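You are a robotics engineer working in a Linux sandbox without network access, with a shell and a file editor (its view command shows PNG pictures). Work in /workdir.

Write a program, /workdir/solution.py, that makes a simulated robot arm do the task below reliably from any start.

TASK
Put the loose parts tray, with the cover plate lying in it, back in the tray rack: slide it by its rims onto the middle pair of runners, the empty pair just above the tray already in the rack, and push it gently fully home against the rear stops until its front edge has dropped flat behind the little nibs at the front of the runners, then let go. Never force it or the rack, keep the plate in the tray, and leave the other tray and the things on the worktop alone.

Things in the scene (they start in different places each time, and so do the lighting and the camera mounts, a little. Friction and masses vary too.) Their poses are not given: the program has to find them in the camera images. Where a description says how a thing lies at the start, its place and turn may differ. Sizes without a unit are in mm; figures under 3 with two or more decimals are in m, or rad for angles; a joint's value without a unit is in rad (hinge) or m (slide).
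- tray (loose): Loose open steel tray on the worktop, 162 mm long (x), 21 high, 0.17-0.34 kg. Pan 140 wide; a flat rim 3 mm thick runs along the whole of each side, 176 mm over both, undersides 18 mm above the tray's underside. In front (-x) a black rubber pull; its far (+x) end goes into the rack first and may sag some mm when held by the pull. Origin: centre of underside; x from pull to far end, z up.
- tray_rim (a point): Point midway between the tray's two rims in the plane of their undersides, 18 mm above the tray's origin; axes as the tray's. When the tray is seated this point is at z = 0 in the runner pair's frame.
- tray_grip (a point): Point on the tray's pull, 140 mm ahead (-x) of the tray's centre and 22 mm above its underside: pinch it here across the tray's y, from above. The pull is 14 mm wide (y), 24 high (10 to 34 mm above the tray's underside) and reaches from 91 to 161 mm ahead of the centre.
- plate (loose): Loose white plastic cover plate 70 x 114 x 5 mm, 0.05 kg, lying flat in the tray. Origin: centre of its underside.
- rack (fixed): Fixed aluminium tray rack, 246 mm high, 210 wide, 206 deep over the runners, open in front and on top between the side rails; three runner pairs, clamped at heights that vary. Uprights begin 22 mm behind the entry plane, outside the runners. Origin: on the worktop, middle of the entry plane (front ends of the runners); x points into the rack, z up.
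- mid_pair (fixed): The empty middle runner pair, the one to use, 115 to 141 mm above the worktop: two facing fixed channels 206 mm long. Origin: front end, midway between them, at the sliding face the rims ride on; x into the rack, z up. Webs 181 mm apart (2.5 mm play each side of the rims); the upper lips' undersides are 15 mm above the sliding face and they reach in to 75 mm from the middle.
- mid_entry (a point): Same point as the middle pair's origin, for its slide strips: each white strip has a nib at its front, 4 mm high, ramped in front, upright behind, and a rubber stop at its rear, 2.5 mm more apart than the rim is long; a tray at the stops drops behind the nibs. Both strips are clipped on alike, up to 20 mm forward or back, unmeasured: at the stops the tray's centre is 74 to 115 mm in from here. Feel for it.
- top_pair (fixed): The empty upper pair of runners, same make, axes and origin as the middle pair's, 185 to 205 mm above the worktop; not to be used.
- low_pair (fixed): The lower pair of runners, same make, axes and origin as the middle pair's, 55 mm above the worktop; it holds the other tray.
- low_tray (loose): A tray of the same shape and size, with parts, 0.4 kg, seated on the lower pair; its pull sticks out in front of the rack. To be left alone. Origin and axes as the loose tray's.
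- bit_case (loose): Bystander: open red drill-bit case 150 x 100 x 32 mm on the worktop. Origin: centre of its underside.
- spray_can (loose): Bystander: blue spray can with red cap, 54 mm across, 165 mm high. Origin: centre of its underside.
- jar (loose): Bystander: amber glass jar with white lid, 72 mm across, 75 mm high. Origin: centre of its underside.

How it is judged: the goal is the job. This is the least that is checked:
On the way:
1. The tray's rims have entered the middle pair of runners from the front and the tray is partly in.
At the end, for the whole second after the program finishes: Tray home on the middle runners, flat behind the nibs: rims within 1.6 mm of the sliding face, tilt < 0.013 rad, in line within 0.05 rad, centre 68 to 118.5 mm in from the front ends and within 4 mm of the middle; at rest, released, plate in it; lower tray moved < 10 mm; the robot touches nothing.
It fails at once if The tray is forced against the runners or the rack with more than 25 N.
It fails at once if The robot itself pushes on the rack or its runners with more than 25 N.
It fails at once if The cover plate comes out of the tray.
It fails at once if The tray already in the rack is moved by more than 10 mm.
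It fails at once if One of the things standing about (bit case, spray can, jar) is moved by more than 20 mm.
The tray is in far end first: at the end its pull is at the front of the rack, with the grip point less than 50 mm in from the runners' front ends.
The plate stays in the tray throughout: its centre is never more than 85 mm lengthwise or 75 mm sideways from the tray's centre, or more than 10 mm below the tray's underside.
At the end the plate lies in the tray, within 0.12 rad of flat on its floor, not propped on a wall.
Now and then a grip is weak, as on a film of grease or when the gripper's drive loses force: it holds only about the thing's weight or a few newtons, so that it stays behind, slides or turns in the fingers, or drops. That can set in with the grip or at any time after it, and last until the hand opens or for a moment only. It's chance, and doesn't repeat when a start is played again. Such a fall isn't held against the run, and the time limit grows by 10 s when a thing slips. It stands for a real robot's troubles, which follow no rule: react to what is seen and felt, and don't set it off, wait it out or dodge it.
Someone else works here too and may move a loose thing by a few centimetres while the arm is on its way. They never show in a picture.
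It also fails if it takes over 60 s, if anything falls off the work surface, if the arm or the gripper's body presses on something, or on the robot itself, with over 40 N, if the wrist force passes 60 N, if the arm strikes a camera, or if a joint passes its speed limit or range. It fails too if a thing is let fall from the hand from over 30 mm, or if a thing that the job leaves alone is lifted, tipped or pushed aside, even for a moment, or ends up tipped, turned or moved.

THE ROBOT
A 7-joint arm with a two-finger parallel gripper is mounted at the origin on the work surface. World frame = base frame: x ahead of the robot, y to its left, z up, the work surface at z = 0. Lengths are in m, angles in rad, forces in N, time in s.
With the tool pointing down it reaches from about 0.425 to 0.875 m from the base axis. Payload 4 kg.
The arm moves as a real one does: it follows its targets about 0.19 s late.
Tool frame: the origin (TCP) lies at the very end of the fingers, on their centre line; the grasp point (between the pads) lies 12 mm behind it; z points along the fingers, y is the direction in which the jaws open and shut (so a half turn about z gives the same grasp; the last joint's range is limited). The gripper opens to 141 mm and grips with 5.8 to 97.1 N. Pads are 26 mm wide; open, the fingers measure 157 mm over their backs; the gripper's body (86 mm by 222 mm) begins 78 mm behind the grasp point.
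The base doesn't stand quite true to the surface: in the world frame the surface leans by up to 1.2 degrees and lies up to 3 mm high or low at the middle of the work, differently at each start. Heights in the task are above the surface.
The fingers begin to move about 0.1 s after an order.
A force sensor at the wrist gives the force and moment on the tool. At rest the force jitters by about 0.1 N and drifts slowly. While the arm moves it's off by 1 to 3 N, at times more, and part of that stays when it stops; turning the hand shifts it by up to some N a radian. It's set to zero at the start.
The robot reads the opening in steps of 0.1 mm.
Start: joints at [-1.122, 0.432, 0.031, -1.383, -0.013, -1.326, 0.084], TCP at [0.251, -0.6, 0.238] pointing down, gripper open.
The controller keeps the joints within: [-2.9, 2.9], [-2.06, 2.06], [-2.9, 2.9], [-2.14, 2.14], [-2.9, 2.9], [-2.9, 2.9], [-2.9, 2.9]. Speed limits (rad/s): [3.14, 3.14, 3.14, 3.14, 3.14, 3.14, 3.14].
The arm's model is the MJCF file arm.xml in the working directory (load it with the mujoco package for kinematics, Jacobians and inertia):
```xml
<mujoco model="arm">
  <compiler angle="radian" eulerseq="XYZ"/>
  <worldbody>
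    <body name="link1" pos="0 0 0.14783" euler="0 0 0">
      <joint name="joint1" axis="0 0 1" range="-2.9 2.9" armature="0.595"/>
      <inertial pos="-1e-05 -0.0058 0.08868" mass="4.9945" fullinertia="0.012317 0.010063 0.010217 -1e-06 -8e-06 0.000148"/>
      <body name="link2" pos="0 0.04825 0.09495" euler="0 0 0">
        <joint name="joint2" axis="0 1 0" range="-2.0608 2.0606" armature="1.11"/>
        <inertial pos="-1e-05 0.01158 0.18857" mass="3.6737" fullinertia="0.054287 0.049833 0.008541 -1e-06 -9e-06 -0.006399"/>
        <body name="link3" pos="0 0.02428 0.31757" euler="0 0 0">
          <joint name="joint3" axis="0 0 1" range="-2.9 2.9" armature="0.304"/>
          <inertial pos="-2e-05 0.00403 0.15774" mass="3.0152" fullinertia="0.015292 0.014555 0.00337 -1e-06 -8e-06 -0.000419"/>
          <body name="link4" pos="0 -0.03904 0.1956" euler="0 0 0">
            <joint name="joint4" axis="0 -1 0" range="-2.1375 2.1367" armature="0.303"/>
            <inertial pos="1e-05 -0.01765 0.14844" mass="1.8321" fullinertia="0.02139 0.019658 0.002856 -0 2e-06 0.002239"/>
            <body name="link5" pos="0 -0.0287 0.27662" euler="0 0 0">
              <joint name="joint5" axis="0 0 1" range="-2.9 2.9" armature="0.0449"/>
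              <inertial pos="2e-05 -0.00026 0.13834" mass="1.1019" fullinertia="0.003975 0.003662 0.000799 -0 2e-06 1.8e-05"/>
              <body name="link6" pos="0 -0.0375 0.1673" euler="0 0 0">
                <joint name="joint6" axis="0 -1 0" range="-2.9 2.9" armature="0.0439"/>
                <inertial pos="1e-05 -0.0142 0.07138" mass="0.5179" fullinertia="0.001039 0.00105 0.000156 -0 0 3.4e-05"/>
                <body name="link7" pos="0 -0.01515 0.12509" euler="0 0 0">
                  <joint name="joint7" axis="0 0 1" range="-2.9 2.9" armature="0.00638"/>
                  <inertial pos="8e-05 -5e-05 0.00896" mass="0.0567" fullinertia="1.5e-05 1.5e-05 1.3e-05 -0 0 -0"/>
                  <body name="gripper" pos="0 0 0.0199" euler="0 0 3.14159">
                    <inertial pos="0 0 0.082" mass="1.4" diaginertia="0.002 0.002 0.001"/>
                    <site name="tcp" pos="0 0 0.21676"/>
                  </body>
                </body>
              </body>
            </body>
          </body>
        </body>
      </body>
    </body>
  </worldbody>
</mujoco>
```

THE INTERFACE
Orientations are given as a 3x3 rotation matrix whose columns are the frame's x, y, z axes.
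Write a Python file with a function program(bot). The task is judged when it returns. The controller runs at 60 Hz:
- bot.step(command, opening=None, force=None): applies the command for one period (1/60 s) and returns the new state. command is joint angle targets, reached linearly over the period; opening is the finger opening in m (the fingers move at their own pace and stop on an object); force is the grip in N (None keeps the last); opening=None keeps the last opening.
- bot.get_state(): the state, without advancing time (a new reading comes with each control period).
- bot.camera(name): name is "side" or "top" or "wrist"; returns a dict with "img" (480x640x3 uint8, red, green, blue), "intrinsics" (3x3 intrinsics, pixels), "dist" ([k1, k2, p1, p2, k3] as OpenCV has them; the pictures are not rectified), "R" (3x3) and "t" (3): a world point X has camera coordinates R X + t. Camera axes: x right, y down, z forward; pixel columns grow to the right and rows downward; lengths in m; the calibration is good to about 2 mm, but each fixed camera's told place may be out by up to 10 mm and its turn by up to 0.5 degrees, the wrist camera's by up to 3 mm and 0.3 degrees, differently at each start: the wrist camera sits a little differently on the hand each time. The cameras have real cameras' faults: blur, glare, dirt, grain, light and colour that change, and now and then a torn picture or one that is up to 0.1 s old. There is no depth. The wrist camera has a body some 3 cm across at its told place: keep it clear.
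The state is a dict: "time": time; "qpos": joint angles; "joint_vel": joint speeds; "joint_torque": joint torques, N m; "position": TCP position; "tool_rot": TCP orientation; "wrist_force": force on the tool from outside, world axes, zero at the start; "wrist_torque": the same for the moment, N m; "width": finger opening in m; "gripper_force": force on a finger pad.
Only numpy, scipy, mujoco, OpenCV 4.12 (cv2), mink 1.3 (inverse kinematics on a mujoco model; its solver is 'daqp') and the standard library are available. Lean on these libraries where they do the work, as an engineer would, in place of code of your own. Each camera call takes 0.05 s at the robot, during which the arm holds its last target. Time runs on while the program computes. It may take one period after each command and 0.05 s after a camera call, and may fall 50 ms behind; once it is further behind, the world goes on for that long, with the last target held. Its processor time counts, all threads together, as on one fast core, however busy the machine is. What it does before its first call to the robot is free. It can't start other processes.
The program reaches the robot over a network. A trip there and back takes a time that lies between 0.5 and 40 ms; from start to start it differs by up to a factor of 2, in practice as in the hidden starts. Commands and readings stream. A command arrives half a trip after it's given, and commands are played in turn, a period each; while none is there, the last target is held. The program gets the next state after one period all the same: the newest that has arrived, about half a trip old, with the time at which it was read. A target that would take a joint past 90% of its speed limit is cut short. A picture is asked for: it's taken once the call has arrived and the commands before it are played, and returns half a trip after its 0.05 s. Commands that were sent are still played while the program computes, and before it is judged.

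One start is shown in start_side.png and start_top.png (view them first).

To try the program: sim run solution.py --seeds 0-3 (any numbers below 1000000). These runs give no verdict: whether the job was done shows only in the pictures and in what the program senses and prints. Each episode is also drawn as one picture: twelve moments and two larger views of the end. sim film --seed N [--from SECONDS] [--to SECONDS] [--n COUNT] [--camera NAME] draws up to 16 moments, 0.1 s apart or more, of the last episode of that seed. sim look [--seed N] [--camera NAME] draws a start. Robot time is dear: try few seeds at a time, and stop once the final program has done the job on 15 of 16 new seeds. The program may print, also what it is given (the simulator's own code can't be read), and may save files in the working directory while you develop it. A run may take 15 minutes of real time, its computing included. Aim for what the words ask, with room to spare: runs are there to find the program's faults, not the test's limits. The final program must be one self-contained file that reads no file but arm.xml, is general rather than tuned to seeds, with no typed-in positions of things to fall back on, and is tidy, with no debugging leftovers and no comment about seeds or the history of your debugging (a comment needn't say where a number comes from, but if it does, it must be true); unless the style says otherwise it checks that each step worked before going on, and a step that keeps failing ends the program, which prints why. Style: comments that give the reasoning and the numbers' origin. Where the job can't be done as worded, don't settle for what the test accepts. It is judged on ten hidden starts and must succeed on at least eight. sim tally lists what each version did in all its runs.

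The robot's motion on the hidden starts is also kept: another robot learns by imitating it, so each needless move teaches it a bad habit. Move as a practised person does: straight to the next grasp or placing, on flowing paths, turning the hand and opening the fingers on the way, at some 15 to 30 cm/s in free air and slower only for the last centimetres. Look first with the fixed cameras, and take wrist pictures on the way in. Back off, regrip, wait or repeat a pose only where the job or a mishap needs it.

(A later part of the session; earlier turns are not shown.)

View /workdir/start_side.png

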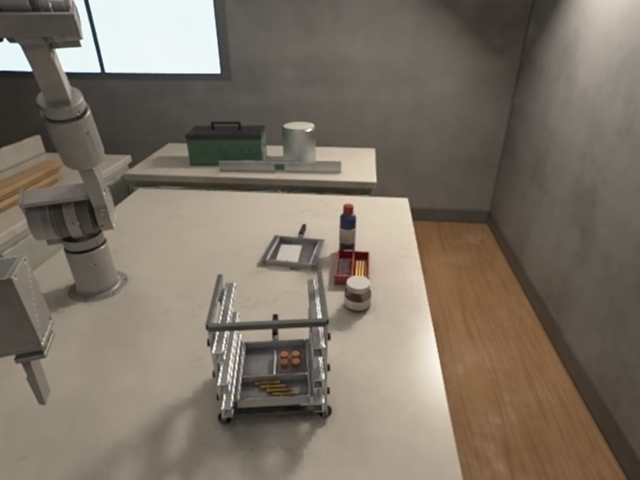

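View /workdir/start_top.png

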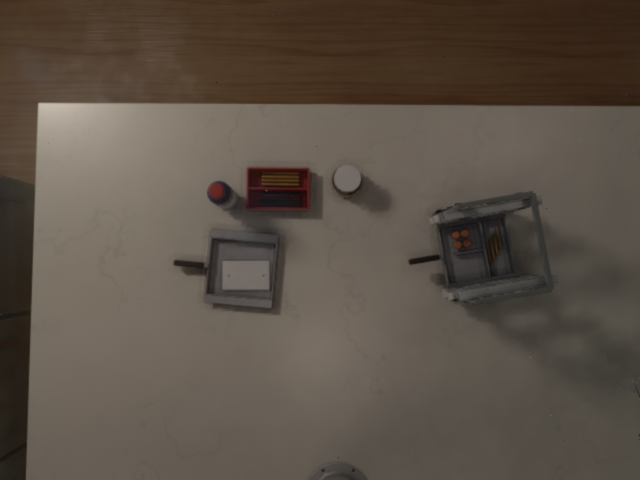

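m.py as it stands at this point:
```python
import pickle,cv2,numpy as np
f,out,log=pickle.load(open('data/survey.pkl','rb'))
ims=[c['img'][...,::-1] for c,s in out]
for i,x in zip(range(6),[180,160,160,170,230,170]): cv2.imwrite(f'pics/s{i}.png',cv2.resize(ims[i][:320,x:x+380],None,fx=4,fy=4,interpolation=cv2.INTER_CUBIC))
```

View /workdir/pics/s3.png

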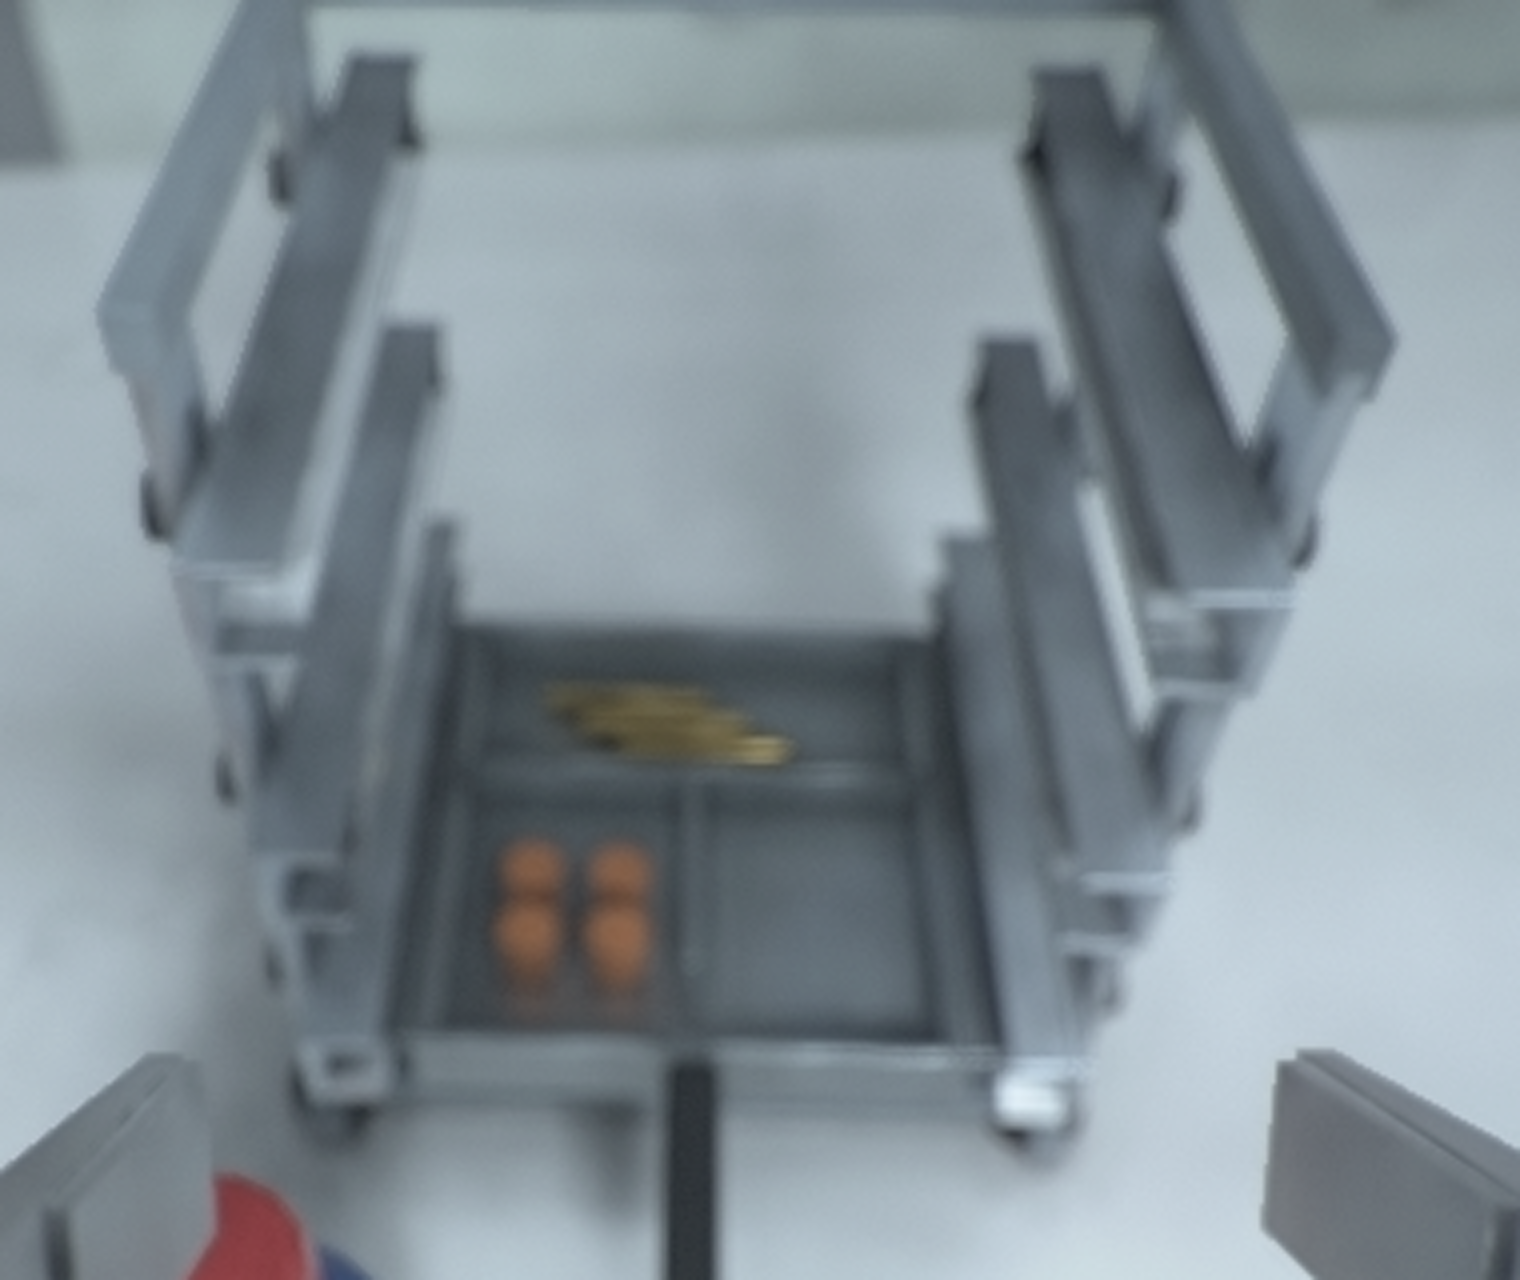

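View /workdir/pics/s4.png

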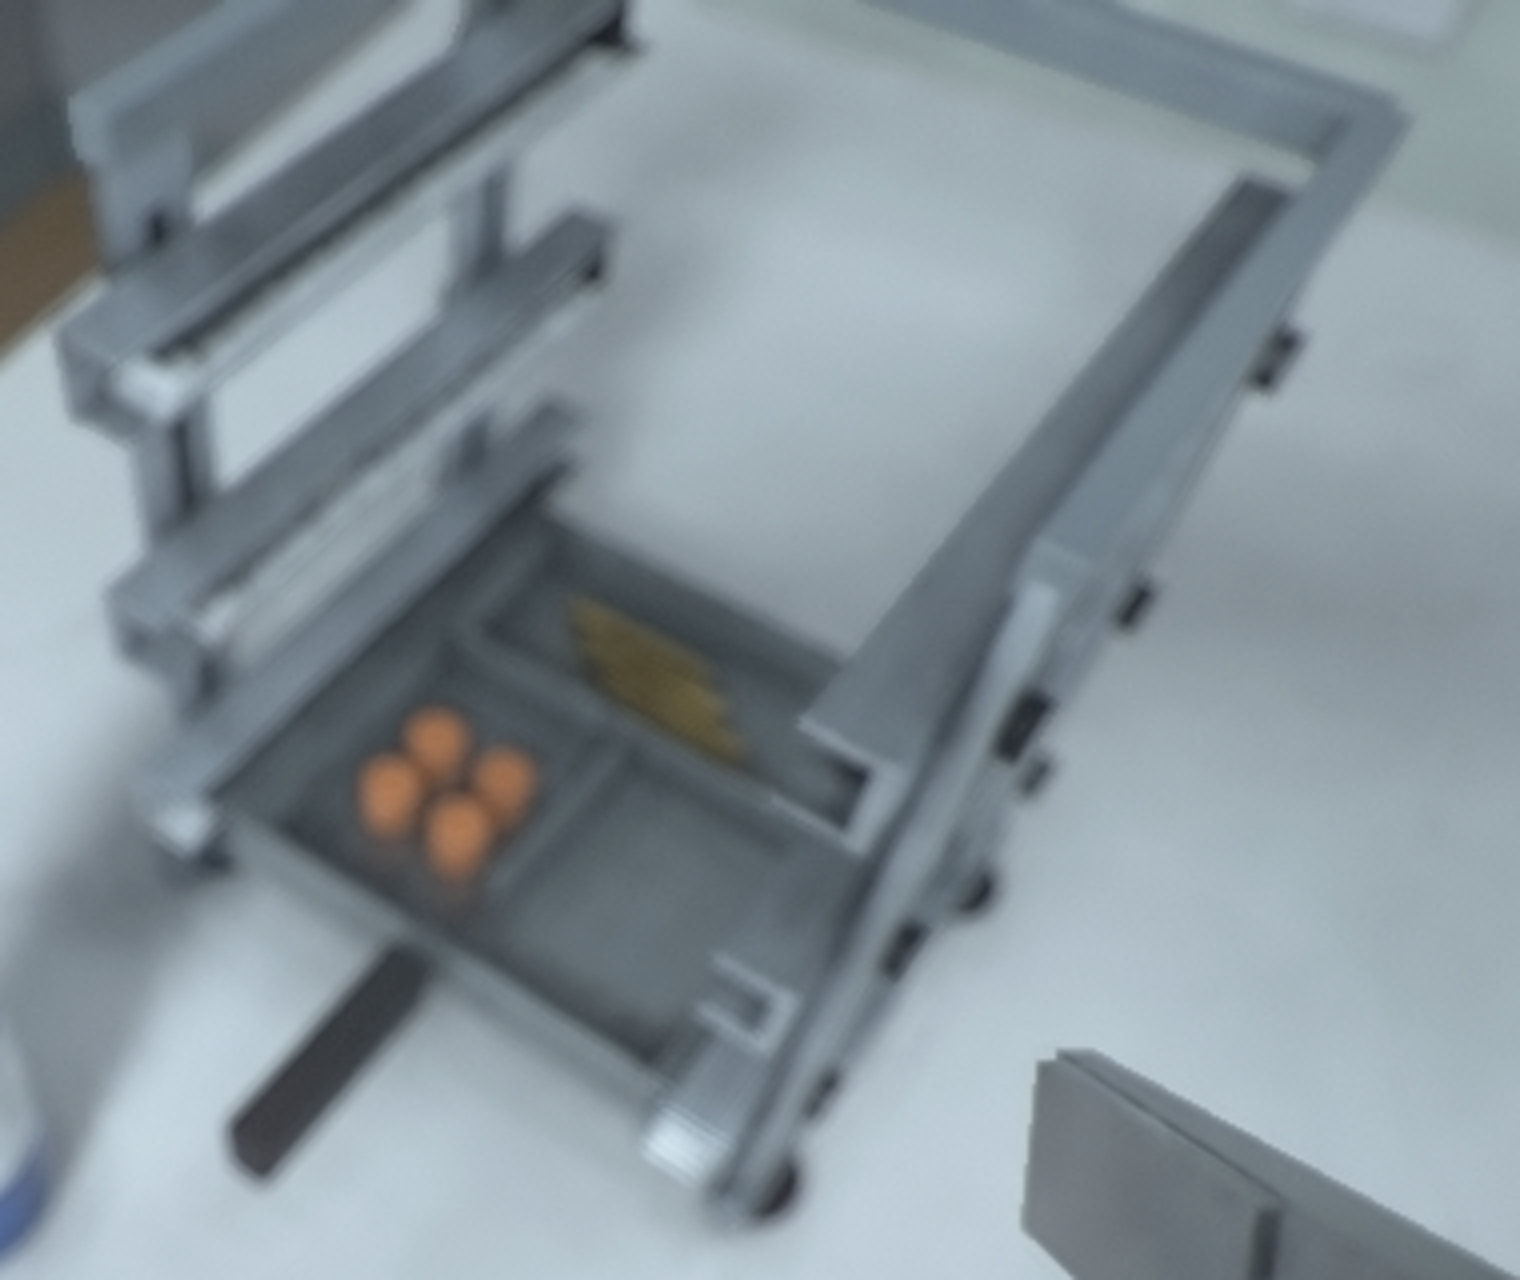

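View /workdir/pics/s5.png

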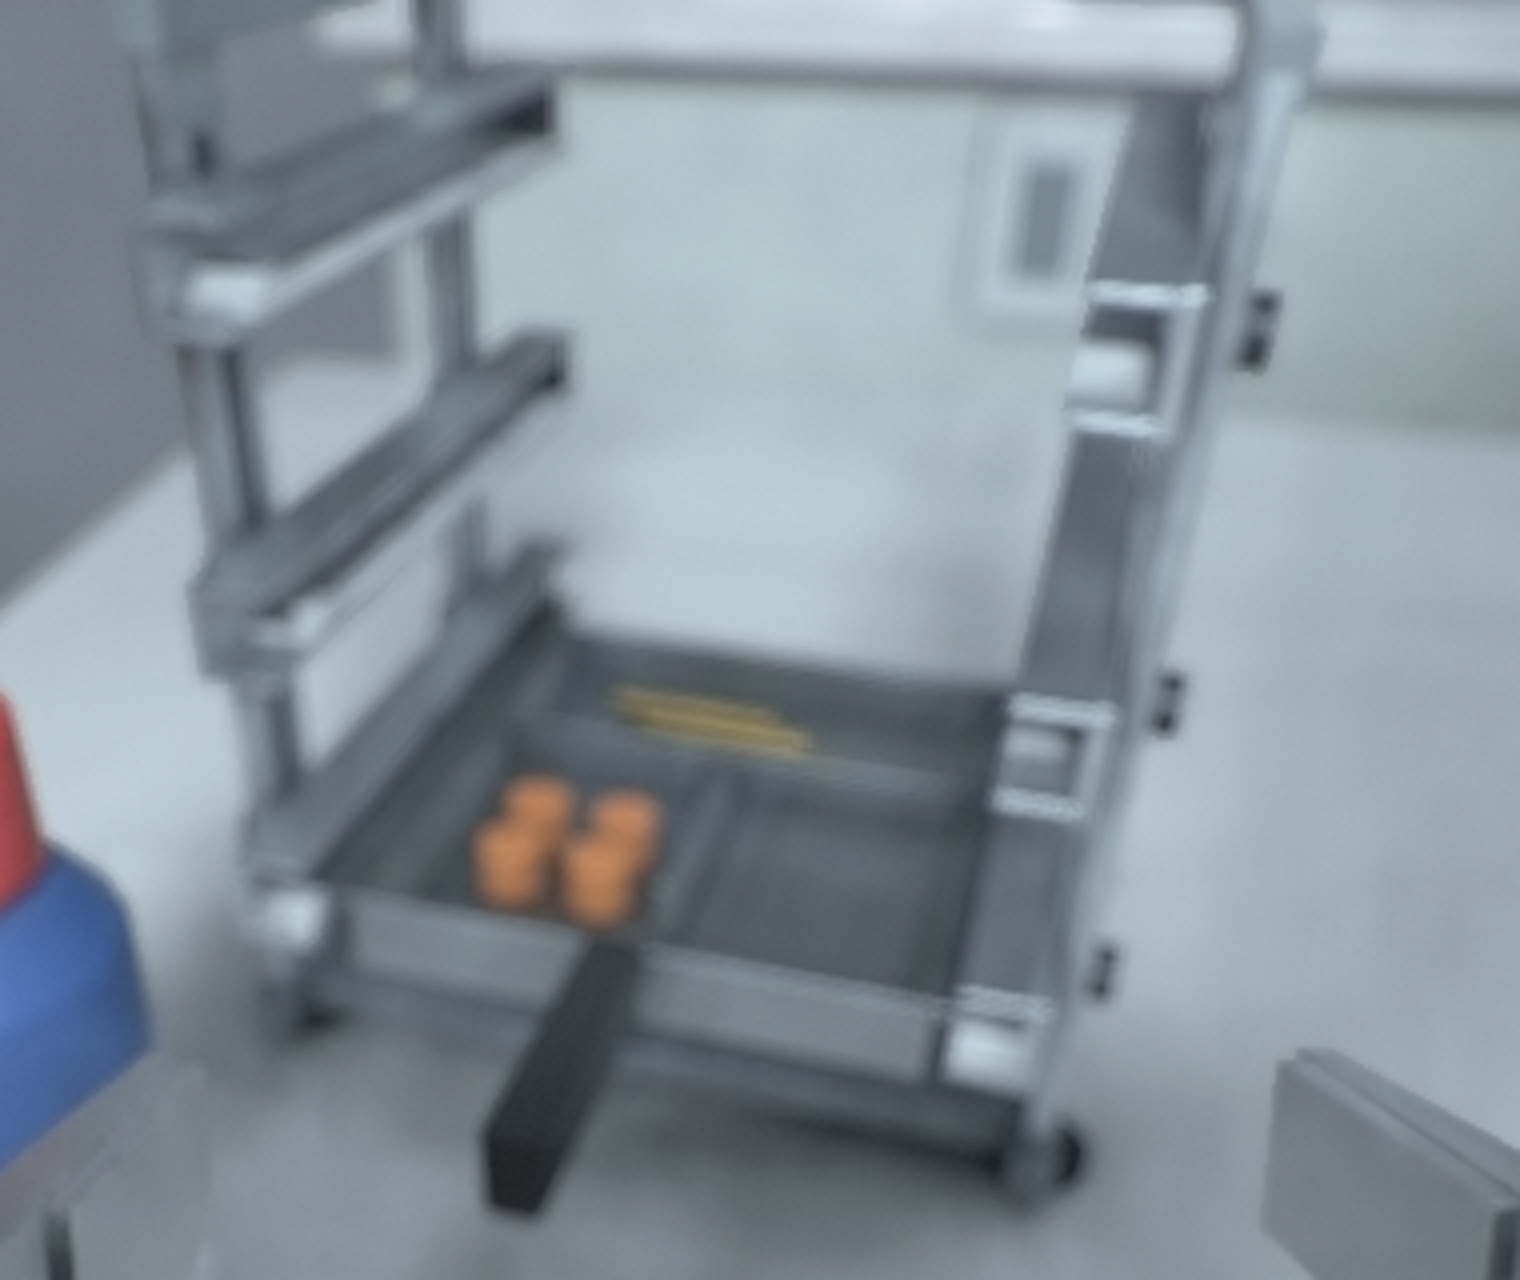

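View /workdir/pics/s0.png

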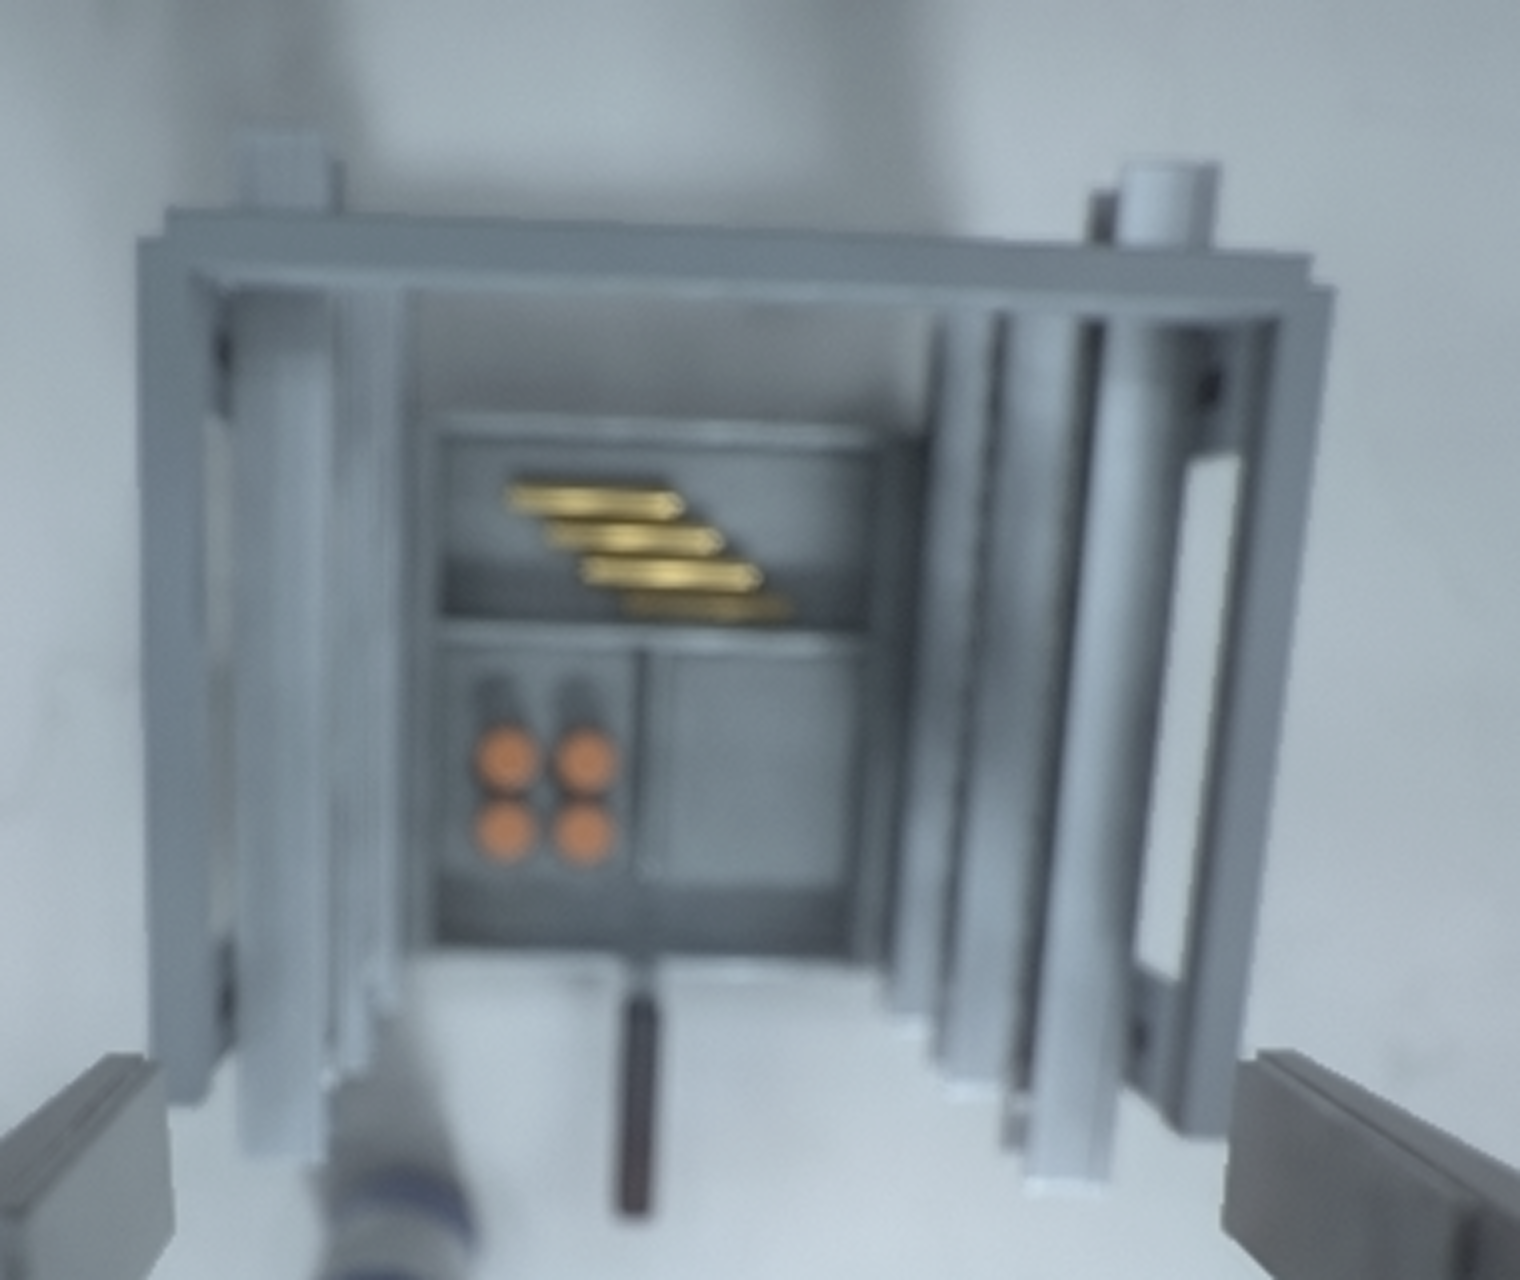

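```bash
cd /workdir; sim film --seed 7 --camera wrist --from 9.3 --to 13.5 --n 3; cat > m.py <<'E'
import pickle,cv2,numpy as np
f,out,log=pickle.load(open('data/survey.pkl','rb'))
print([round(s['time'],2) for c,s in out])
t=np.array([s['time'] for q,s in log]);Q=np.array([q for q,s in log]);P=np.array([s['qpos'] for q,s in log])
print(np.unique(np.diff(t).round(3),return_counts=True), t[:5], np.where(np.diff(t)>.02))
# FIR identification
from scipy.optimize import nnls
n=40
for j in (0,1,3,6):
    dq=np.diff(Q[:,j]);dp=np.diff(P[:,j])
    ok=[i for i in range(n,len(dq)) if abs(t[i+1]-t[i-n]-(n+1)/60)<.02]
    A=np.array([dq[i-n+1:i+1][::-1] for i in ok]);h=nnls(np.vstack([A,.002*np.diff(np.eye(n),2,axis=0)]),np.r_[dp[ok],np.zeros(n-2)])[0]
    print(j,np.cumsum(h).round(2),(h*np.arange(n)).sum()/60)
for q,s in log[-40::3]: print(s['time'],s['position'].round(4),s['wrist_force'].round(2),s['wrist_torque'].round(3))
E
python m.py; python -c "import matplotlib; print(matplotlib.__version__)"
```

```text
picture: /workdir/pics/part_0_7.png
[3.11, 5.16, 7.22, 9.27, 11.32, 13.38, 15.43, 17.48, 19.03, 20.59, 21.39, 23.14, 24.2, 26.25]
(array([0.017, 0.067, 0.075]), array([1513,    8,    5])) [0.125  0.1417 0.1583 0.175  0.1917] (array([ 179,  299,  419,  539,  659,  779,  899, 1019, 1109, 1199, 1244,
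       1346, 1406]),)
0 [0.   0.   0.   0.   0.   0.04 0.12 0.24 0.35 0.45 0.53 0.6  0.65 0.7
 0.75 0.82 0.89 0.95 0.99 1.   1.   1.   1.   1.   1.   1.   1.   1.
 1.   1.   1.   1.   1.   1.   1.   1.   1.   1.   1.   1.  ] 0.18138041968238347
1 [0.   0.   0.   0.02 0.06 0.12 0.21 0.31 0.41 0.5  0.58 0.64 0.69 0.73
 0.76 0.79 0.81 0.84 0.86 0.88 0.9  0.92 0.93 0.94 0.95 0.96 0.96 0.96
 0.97 0.97 0.98 0.98 0.99 0.99 1.   1.   1.   1.   1.   1.  ] 0.18905209120595348
3 [0.04 0.06 0.07 0.08 0.1  0.14 0.18 0.24 0.3  0.37 0.45 0.53 0.62 0.72
 0.81 0.88 0.92 0.94 0.94 0.94 0.94 0.94 0.94 0.94 0.94 0.94 0.94 0.94
 0.94 0.94 0.94 0.94 0.95 0.97 0.99 0.99 0.99 0.99 0.99 0.99] 0.18812899417291806
6 [0.   0.   0.   0.02 0.07 0.16 0.26 0.37 0.46 0.54 0.6  0.65 0.68 0.71
 0.74 0.77 0.79 0.82 0.84 0.87 0.9  0.92 0.93 0.94 0.94 0.95 0.95 0.97
 0.98 0.99 1.   1.   1.   1.   1.   1.   1.   1.   1.   1.  ] 0.18519357616072601
25.6 [0.6413 0.1577 0.1313] [-1.88 -0.35 -2.11] [ 0.91   0.227 -0.509]
25.65 [0.647  0.1542 0.1313] [-0.76 -1.93 -2.33] [ 0.953 -0.007 -0.168]
25.7 [0.6521 0.1524 0.131 ] [ 0.97 -1.36 -2.92] [ 1.142 -0.192  0.072]
25.75 [0.6554 0.1518 0.1307] [ 0.2  -0.73 -3.51] [ 1.201 -0.144  0.023]
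25.8 [0.6572 0.1518 0.1305] [-0.45 -0.09 -2.98] [ 1.223 -0.042 -0.05 ]
25.85 [0.6583 0.1521 0.1302] [-0.19 -0.37 -3.51] [ 1.251 -0.056 -0.046]
25.9 [0.6591 0.1526 0.1301] [-0.59 -0.09 -3.77] [ 1.286 -0.038 -0.045]
25.95 [0.6595 0.1531 0.13  ] [-1.1  -0.35 -3.7 ] [ 1.269 -0.019 -0.056]
26.0 [0.6597 0.1536 0.13  ] [-0.62 -0.57 -3.73] [ 1.246 -0.017 -0.07 ]
26.05 [0.6598 0.1544 0.13  ] [-0.55 -0.47 -3.29] [ 1.243 -0.009 -0.059]
26.1 [0.6597 0.1553 0.13  ] [-0.42 -0.99 -3.3 ] [ 1.254 -0.003 -0.069]
26.15 [0.6595 0.1564 0.13  ] [-0.75 -0.56 -3.38] [ 1.257  0.008 -0.061]
26.2 [0.6593 0.1577 0.13  ] [-0.64 -0.45 -3.38] [ 1.223 -0.002 -0.065]
26.25 [0.6593 0.1583 0.1299] [-1.05  0.88 -3.98] [ 1.508  0.029 -0.085]
Traceback (most recent call last):
  File "<string>", line 1, in <module>
    import matplotlib; print(matplotlib.__version__)
    ^^^^^^^^^^^^^^^^^
ModuleNotFoundError: No module named 'matplotlib'
```

```bash
cd /workdir; cat > m.py <<'E'
import pickle,cv2,numpy as np
np.set_printoptions(linewidth=200,suppress=True)
f,out,log=pickle.load(open('data/survey.pkl','rb'))
for q,s in log[-70::2]+log[-3:]: print(s['time'],((s['qpos']-log[-1][0])*1000).round(1),((q-log[-1][0])*1000).round(0),s['joint_torque'].round(1),s['wrist_force'].round(1))
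for q,s in log[1060:1112:3]: print(s['time'],((s['qpos']-log[1109][0])*1000).round(1),((q-log[1109][0])*1000).round(0),s['joint_torque'].round(1))
def bp(c,u,v,z):
    o=-c['R'].T@c['t']; r=c['R'].T@np.linalg.solve(c['intrinsics'],[u,v,1]); return o+r*(z-o[2])/r[2]
print(bp(f[0],680/4+190,135/4+160,.165))
E
python m.py
```

View /workdir/pics/part_0_7.png

```text
25.1 [ 233.1 -142.1  -15.4 -251.7   47.6   59.5  170.4] [ 144.  -96.  -16. -175.   29.   47.  102.] [ -3.  -27.8  -6.5  16.4  -3.4  -2.8  -0.1] [-0.6 -0.  -4.7]
25.1333 [ 217.1 -134.5  -15.8 -238.7   44.4   57.6  158.2] [ 128.  -87.  -15. -159.   26.   43.   90.] [ -2.7 -28.2  -6.4  16.5  -3.4  -2.8  -0.2] [-1.3  0.4 -4.1]
25.1667 [ 201.  -126.6  -16.  -225.1   41.1   55.5  145.9] [ 113.  -78.  -14. -143.   23.   40.   80.] [ -2.5 -28.7  -6.3  16.6  -3.4  -2.7  -0.1] [-1.5 -0.1 -4.3]
25.2 [ 184.9 -118.4  -16.  -210.9   38.    53.2  133.6] [  99.  -69.  -13. -127.   20.   36.   69.] [ -2.2 -29.1  -6.   16.6  -3.4  -2.7  -0.2] [-0.2  0.  -3.4]
25.2333 [ 168.9 -110.1  -16.  -196.3   34.9   50.6  121.2] [  86.  -61.  -12. -112.   18.   32.   60.] [ -2.2 -29.6  -5.4  16.6  -3.4  -2.7  -0.1] [-0.1 -0.2 -3.3]
25.2667 [ 153.3 -101.6  -16.  -181.4   31.8   47.7  108.8] [ 73. -53. -11. -97.  15.  28.  51.] [ -2.  -30.1  -4.5  16.6  -3.4  -2.7  -0.2] [-1.2 -0.1 -3.5]
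25.3 [ 137.9  -93.   -16.1 -166.3   28.9   44.6   96.1] [ 61. -45.  -9. -83.  13.  24.  43.] [ -1.7 -30.6  -3.5  16.7  -3.4  -2.7  -0.1] [ 0.2 -0.6 -3.6]
25.3333 [ 123.1  -84.4  -16.  -151.1   25.9   41.4   84.2] [ 51. -37.  -8. -69.  11.  21.  35.] [ -1.7 -31.1  -2.4  16.7  -3.3  -2.8  -0.1] [ 0.3  1.1 -4.7]
25.3667 [ 108.6  -76.   -16.  -136.    23.2   38.    74.3] [ 41. -30.  -7. -57.   9.  17.  28.] [ -1.7 -31.6  -1.3  16.6  -3.4  -2.7  -0.1] [ 0.4 -0.  -2.9]
25.4 [  94.5  -67.7  -15.8 -121.3   20.5   34.5   64.7] [ 33. -24.  -6. -45.   7.  14.  22.] [ -1.7 -31.9  -1.3  16.7  -3.3  -2.7  -0.1] [ 0.8 -0.9 -3.3]
25.4333 [  80.6  -59.7  -15.1 -106.9   18.1   30.9   55.7] [ 25. -19.  -5. -35.   6.  11.  17.] [ -1.7 -32.4  -1.4  16.7  -3.4  -2.7  -0.1] [ 0.6 -1.  -3.8]
25.4667 [ 67.  -52.1 -14.3 -93.1  15.9  27.5  47.4] [ 19. -14.  -4. -26.   4.   8.  13.] [ -1.6 -32.9  -1.5  16.7  -3.4  -2.7  -0.1] [ 1.1 -0.6 -3.8]
25.5 [ 53.8 -44.8 -13.3 -80.1  13.8  24.2  39.7] [ 14. -10.  -3. -19.   3.   6.   9.] [ -1.1 -33.4  -1.6  16.7  -3.4  -2.8  -0.1] [ 0.8 -0.3 -3.9]
25.5333 [ 42.7 -38.  -13.5 -68.1  11.   20.8  32.7] [  9.  -7.  -2. -13.   2.   4.   6.] [  3.  -34.4   1.   17.3  -2.8  -2.5  -0.1] [ 1.2 -3.1 -3.7]
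25.5667 [ 33.8 -31.9 -12.8 -56.9   8.5  16.8  33.6] [ 6. -4. -2. -8.  2.  3.  4.] [  1.1 -33.9   0.   17.   -2.8  -2.1  -0.2] [ 0.5 -2.4 -2.1]
25.6 [ 26.1 -26.5 -11.6 -46.8   8.2  12.8  30.9] [ 4. -2. -1. -4.  1.  2.  2.] [ -0.2 -32.9  -0.8  17.2  -3.7  -1.6  -0.6] [-1.9 -0.3 -2.1]
25.6333 [ 19.6 -21.7 -10.4 -38.    6.6   9.6  24.4] [ 2. -1. -1. -2.  1.  1.  1.] [ -0.4 -33.5  -0.6  17.5  -3.2  -1.6  -0.4] [-1.3 -1.5 -1.9]
25.6667 [ 14.  -17.3  -9.2 -30.1   5.2   8.4  18.6] [ 1. -0. -1. -1.  0.  0.  0.] [  0.5 -34.3  -0.5  17.2  -3.2  -2.2  -0.3] [-0.1 -1.4 -2.4]
25.7 [  9.6 -13.5  -7.8 -23.4   4.    7.6  13.9] [ 0. -0. -0. -0.  0.  0. -0.] [  0.4 -34.8  -0.7  17.   -3.2  -2.6  -0.2] [ 1.  -1.4 -2.9]
25.7333 [  6.3 -10.3  -6.4 -17.8   3.2   6.5  10.7] [ 0.  0. -0.  0.  0.  0. -0.] [ -0.2 -34.9  -1.   17.   -3.3  -2.6  -0.2] [ 0.7 -1.5 -3.2]
25.7667 [  4.   -7.8  -5.1 -13.4   2.8   5.    8.4] [0. 0. 0. 0. 0. 0. 0.] [ -0.8 -34.9  -1.3  17.2  -3.4  -2.5  -0.2] [-0.3 -0.6 -3.2]
25.8 [  2.5  -5.9  -3.9 -10.    2.5   3.6   6.6] [0. 0. 0. 0. 0. 0. 0.] [ -1.2 -34.8  -1.4  17.4  -3.5  -2.3  -0.2] [-0.4 -0.1 -3. ]
25.8333 [ 1.4 -4.4 -3.  -7.5  2.2  2.7  5. ] [0. 0. 0. 0. 0. 0. 0.] [ -1.4 -34.8  -1.5  17.6  -3.6  -2.4  -0.2] [-0.6 -0.4 -4. ]
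25.8667 [ 0.8 -3.3 -2.2 -5.6  1.9  2.   3.8] [0. 0. 0. 0. 0. 0. 0.] [ -1.6 -34.8  -1.6  17.6  -3.6  -2.4  -0.2] [-0.4 -0.2 -3.8]
25.9 [ 0.6 -2.4 -1.6 -4.2  1.6  1.5  2.9] [0. 0. 0. 0. 0. 0. 0.] [ -1.9 -34.7  -1.7  17.6  -3.7  -2.4  -0.2] [-0.6 -0.1 -3.8]
25.9333 [ 0.5 -1.8 -1.1 -3.1  1.4  1.1  2.3] [0. 0. 0. 0. 0. 0. 0.] [ -1.9 -34.6  -1.7  17.7  -3.7  -2.4  -0.2] [-1.  -0.3 -3.8]
25.9667 [ 0.7 -1.4 -0.8 -2.3  1.1  0.7  1.8] [0. 0. 0. 0. 0. 0. 0.] [ -1.8 -34.5  -1.6  17.7  -3.6  -2.3  -0.2] [-0.8 -0.5 -3.5]
26.0 [ 1.1 -1.1 -0.6 -1.7  0.9  0.5  1.4] [0. 0. 0. 0. 0. 0. 0.] [ -1.6 -34.4  -1.6  17.7  -3.6  -2.3  -0.2] [-0.6 -0.6 -3.7]
26.0333 [ 1.6 -0.8 -0.4 -1.3  0.7  0.3  1.1] [0. 0. 0. 0. 0. 0. 0.] [ -1.5 -34.4  -1.6  17.8  -3.6  -2.3  -0.2] [-0.6 -0.3 -3.6]
26.0667 [ 2.4 -0.7 -0.3 -1.   0.6  0.2  0.9] [0. 0. 0. 0. 0. 0. 0.] [ -1.7 -34.3  -1.6  17.8  -3.6  -2.3  -0.2] [-0.6 -0.2 -3.6]
26.1 [ 3.2 -0.5 -0.2 -0.8  0.5  0.1  0.7] [0. 0. 0. 0. 0. 0. 0.] [ -2.1 -34.3  -1.6  17.8  -3.6  -2.3  -0.2] [-0.4 -1.  -3.3]
26.1333 [ 4.2 -0.4 -0.2 -0.6  0.4  0.1  0.6] [0. 0. 0. 0. 0. 0. 0.] [ -1.9 -34.3  -1.6  17.8  -3.7  -2.3  -0.2] [-0.5 -0.9 -3.9]
26.1667 [ 5.4 -0.3 -0.1 -0.5  0.3  0.   0.5] [0. 0. 0. 0. 0. 0. 0.] [ -1.9 -34.3  -1.6  17.8  -3.6  -2.3  -0.2] [-0.8 -0.6 -3.6]
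26.2 [ 6.6 -0.3  0.  -0.4  0.3 -0.   0.4] [0. 0. 0. 0. 0. 0. 0.] [ -3.7 -34.3  -1.8  17.8  -3.6  -2.3  -0.2] [-0.6 -0.4 -3.4]
26.2333 [ 6.8 -0.3  0.8 -0.2  0.6  0.1  0.4] [0. 0. 0. 0. 0. 0. 0.] [ -5.2 -33.8  -3.4  17.5  -3.7  -2.3  -0.2] [-1.3  1.7 -4. ]
26.2167 [ 6.8 -0.3  0.4 -0.3  0.5 -0.   0.3] [0. 0. 0. 0. 0. 0. 0.] [ -4.6 -33.9  -3.   17.6  -3.7  -2.3  -0.2] [-1.5  1.  -3.6]
26.2333 [ 6.8 -0.3  0.8 -0.2  0.6  0.1  0.4] [0. 0. 0. 0. 0. 0. 0.] [ -5.2 -33.8  -3.4  17.5  -3.7  -2.3  -0.2] [-1.3  1.7 -4. ]
26.25 [ 6.6 -0.2  0.9 -0.1  0.5  0.1  0.3] [0. 0. 0. 0. 0. 0. 0.] [ -4.6 -33.8  -3.   17.5  -3.7  -2.3  -0.2] [-1.1  0.9 -4. ]
18.2167 [ -1.2 -50.8   2.   37.7   9.6 -84.6 -25.8] [ -0. -20.   0.  13.   3. -31. -10.] [  1.7 -24.5  -4.8   8.8  -2.3  -0.5   0.2]
18.2667 [ -0.8 -42.1   1.5  30.7   8.3 -69.9 -21.5] [  0. -13.  -0.   9.   2. -21.  -7.] [  1.7 -25.1  -4.9   8.7  -2.3  -0.5   0.2]
18.3167 [ -0.5 -33.6   1.1  24.2   6.9 -55.9 -17.3] [  0.  -8.  -0.   5.   1. -12.  -4.] [  1.8 -25.6  -4.9   8.7  -2.3  -0.5   0.2]
18.3667 [ -0.3 -25.9   0.7  18.4   5.5 -43.1 -13.5] [ 0. -4. -0.  2.  1. -6. -2.] [  1.8 -26.1  -4.9   8.7  -2.3  -0.5   0.1]
18.4167 [ -0.2 -19.    0.5  13.4   4.3 -31.9 -10.1] [ 0. -1. -0.  1.  0. -2. -1.] [  1.8 -26.5  -5.    8.7  -2.3  -0.5   0.2]
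18.4667 [ -0.1 -13.3   0.3   9.3   3.2 -22.6  -7.2] [ 0. -0. -0.  0.  0. -0. -0.] [  1.8 -26.8  -5.1   8.6  -2.3  -0.5   0.2]
18.5167 [ -0.   -8.8   0.2   6.2   2.3 -15.4  -4.9] [ 0. -0. -0.  0.  0. -0. -0.] [  1.8 -26.9  -5.1   8.5  -2.3  -0.5   0.2]
18.5667 [ -0.   -5.6   0.1   4.    1.6 -10.   -3.2] [0. 0. 0. 0. 0. 0. 0.] [  1.8 -26.8  -5.1   8.4  -2.2  -0.5   0.2]
18.6167 [-0.  -3.5  0.   2.6  1.1 -6.4 -2.1] [0. 0. 0. 0. 0. 0. 0.] [  1.8 -26.5  -5.    8.3  -2.2  -0.5   0.2]
18.6667 [ 0.  -2.2  0.   1.7  0.7 -4.  -1.3] [0. 0. 0. 0. 0. 0. 0.] [  1.8 -26.1  -5.    8.2  -2.2  -0.5   0.2]
18.7167 [ 0.  -1.5 -0.   1.1  0.4 -2.5 -0.8] [0. 0. 0. 0. 0. 0. 0.] [  1.7 -25.9  -5.    8.1  -2.2  -0.5   0.1]
18.7667 [ 0.  -1.  -0.   0.8  0.3 -1.5 -0.5] [0. 0. 0. 0. 0. 0. 0.] [  1.7 -25.8  -5.    8.   -2.2  -0.5   0.2]
18.8167 [ 0.  -0.7 -0.   0.5  0.2 -0.9 -0.3] [0. 0. 0. 0. 0. 0. 0.] [  1.7 -25.7  -5.    8.   -2.2  -0.5   0.2]
18.8667 [ 0.  -0.5 -0.   0.4  0.1 -0.6 -0.2] [0. 0. 0. 0. 0. 0. 0.] [  1.7 -25.6  -5.    8.   -2.2  -0.5   0.2]
18.9167 [ 0.  -0.4 -0.   0.3  0.1 -0.3 -0.1] [0. 0. 0. 0. 0. 0. 0.] [  1.7 -25.6  -5.    8.   -2.2  -0.5   0.2]
18.9667 [ 0.  -0.3 -0.   0.2  0.  -0.2 -0. ] [0. 0. 0. 0. 0. 0. 0.] [  1.7 -25.6  -5.    8.   -2.2  -0.5   0.2]
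19.0167 [ 0.  -0.3 -0.   0.2  0.  -0.1 -0. ] [0. 0. 0. 0. 0. 0. 0.] [  1.7 -25.6  -4.9   8.   -2.2  -0.5   0.2]
19.125 [ 0.  -0.2 -0.   0.1  0.  -0.  -0. ] [-0.  0.  0. -0. -0.  0.  0.] [  1.7 -25.6  -4.9   8.   -2.1  -0.5   0.2]
[ 0.72595609 -0.0344898   0.165     ]
```

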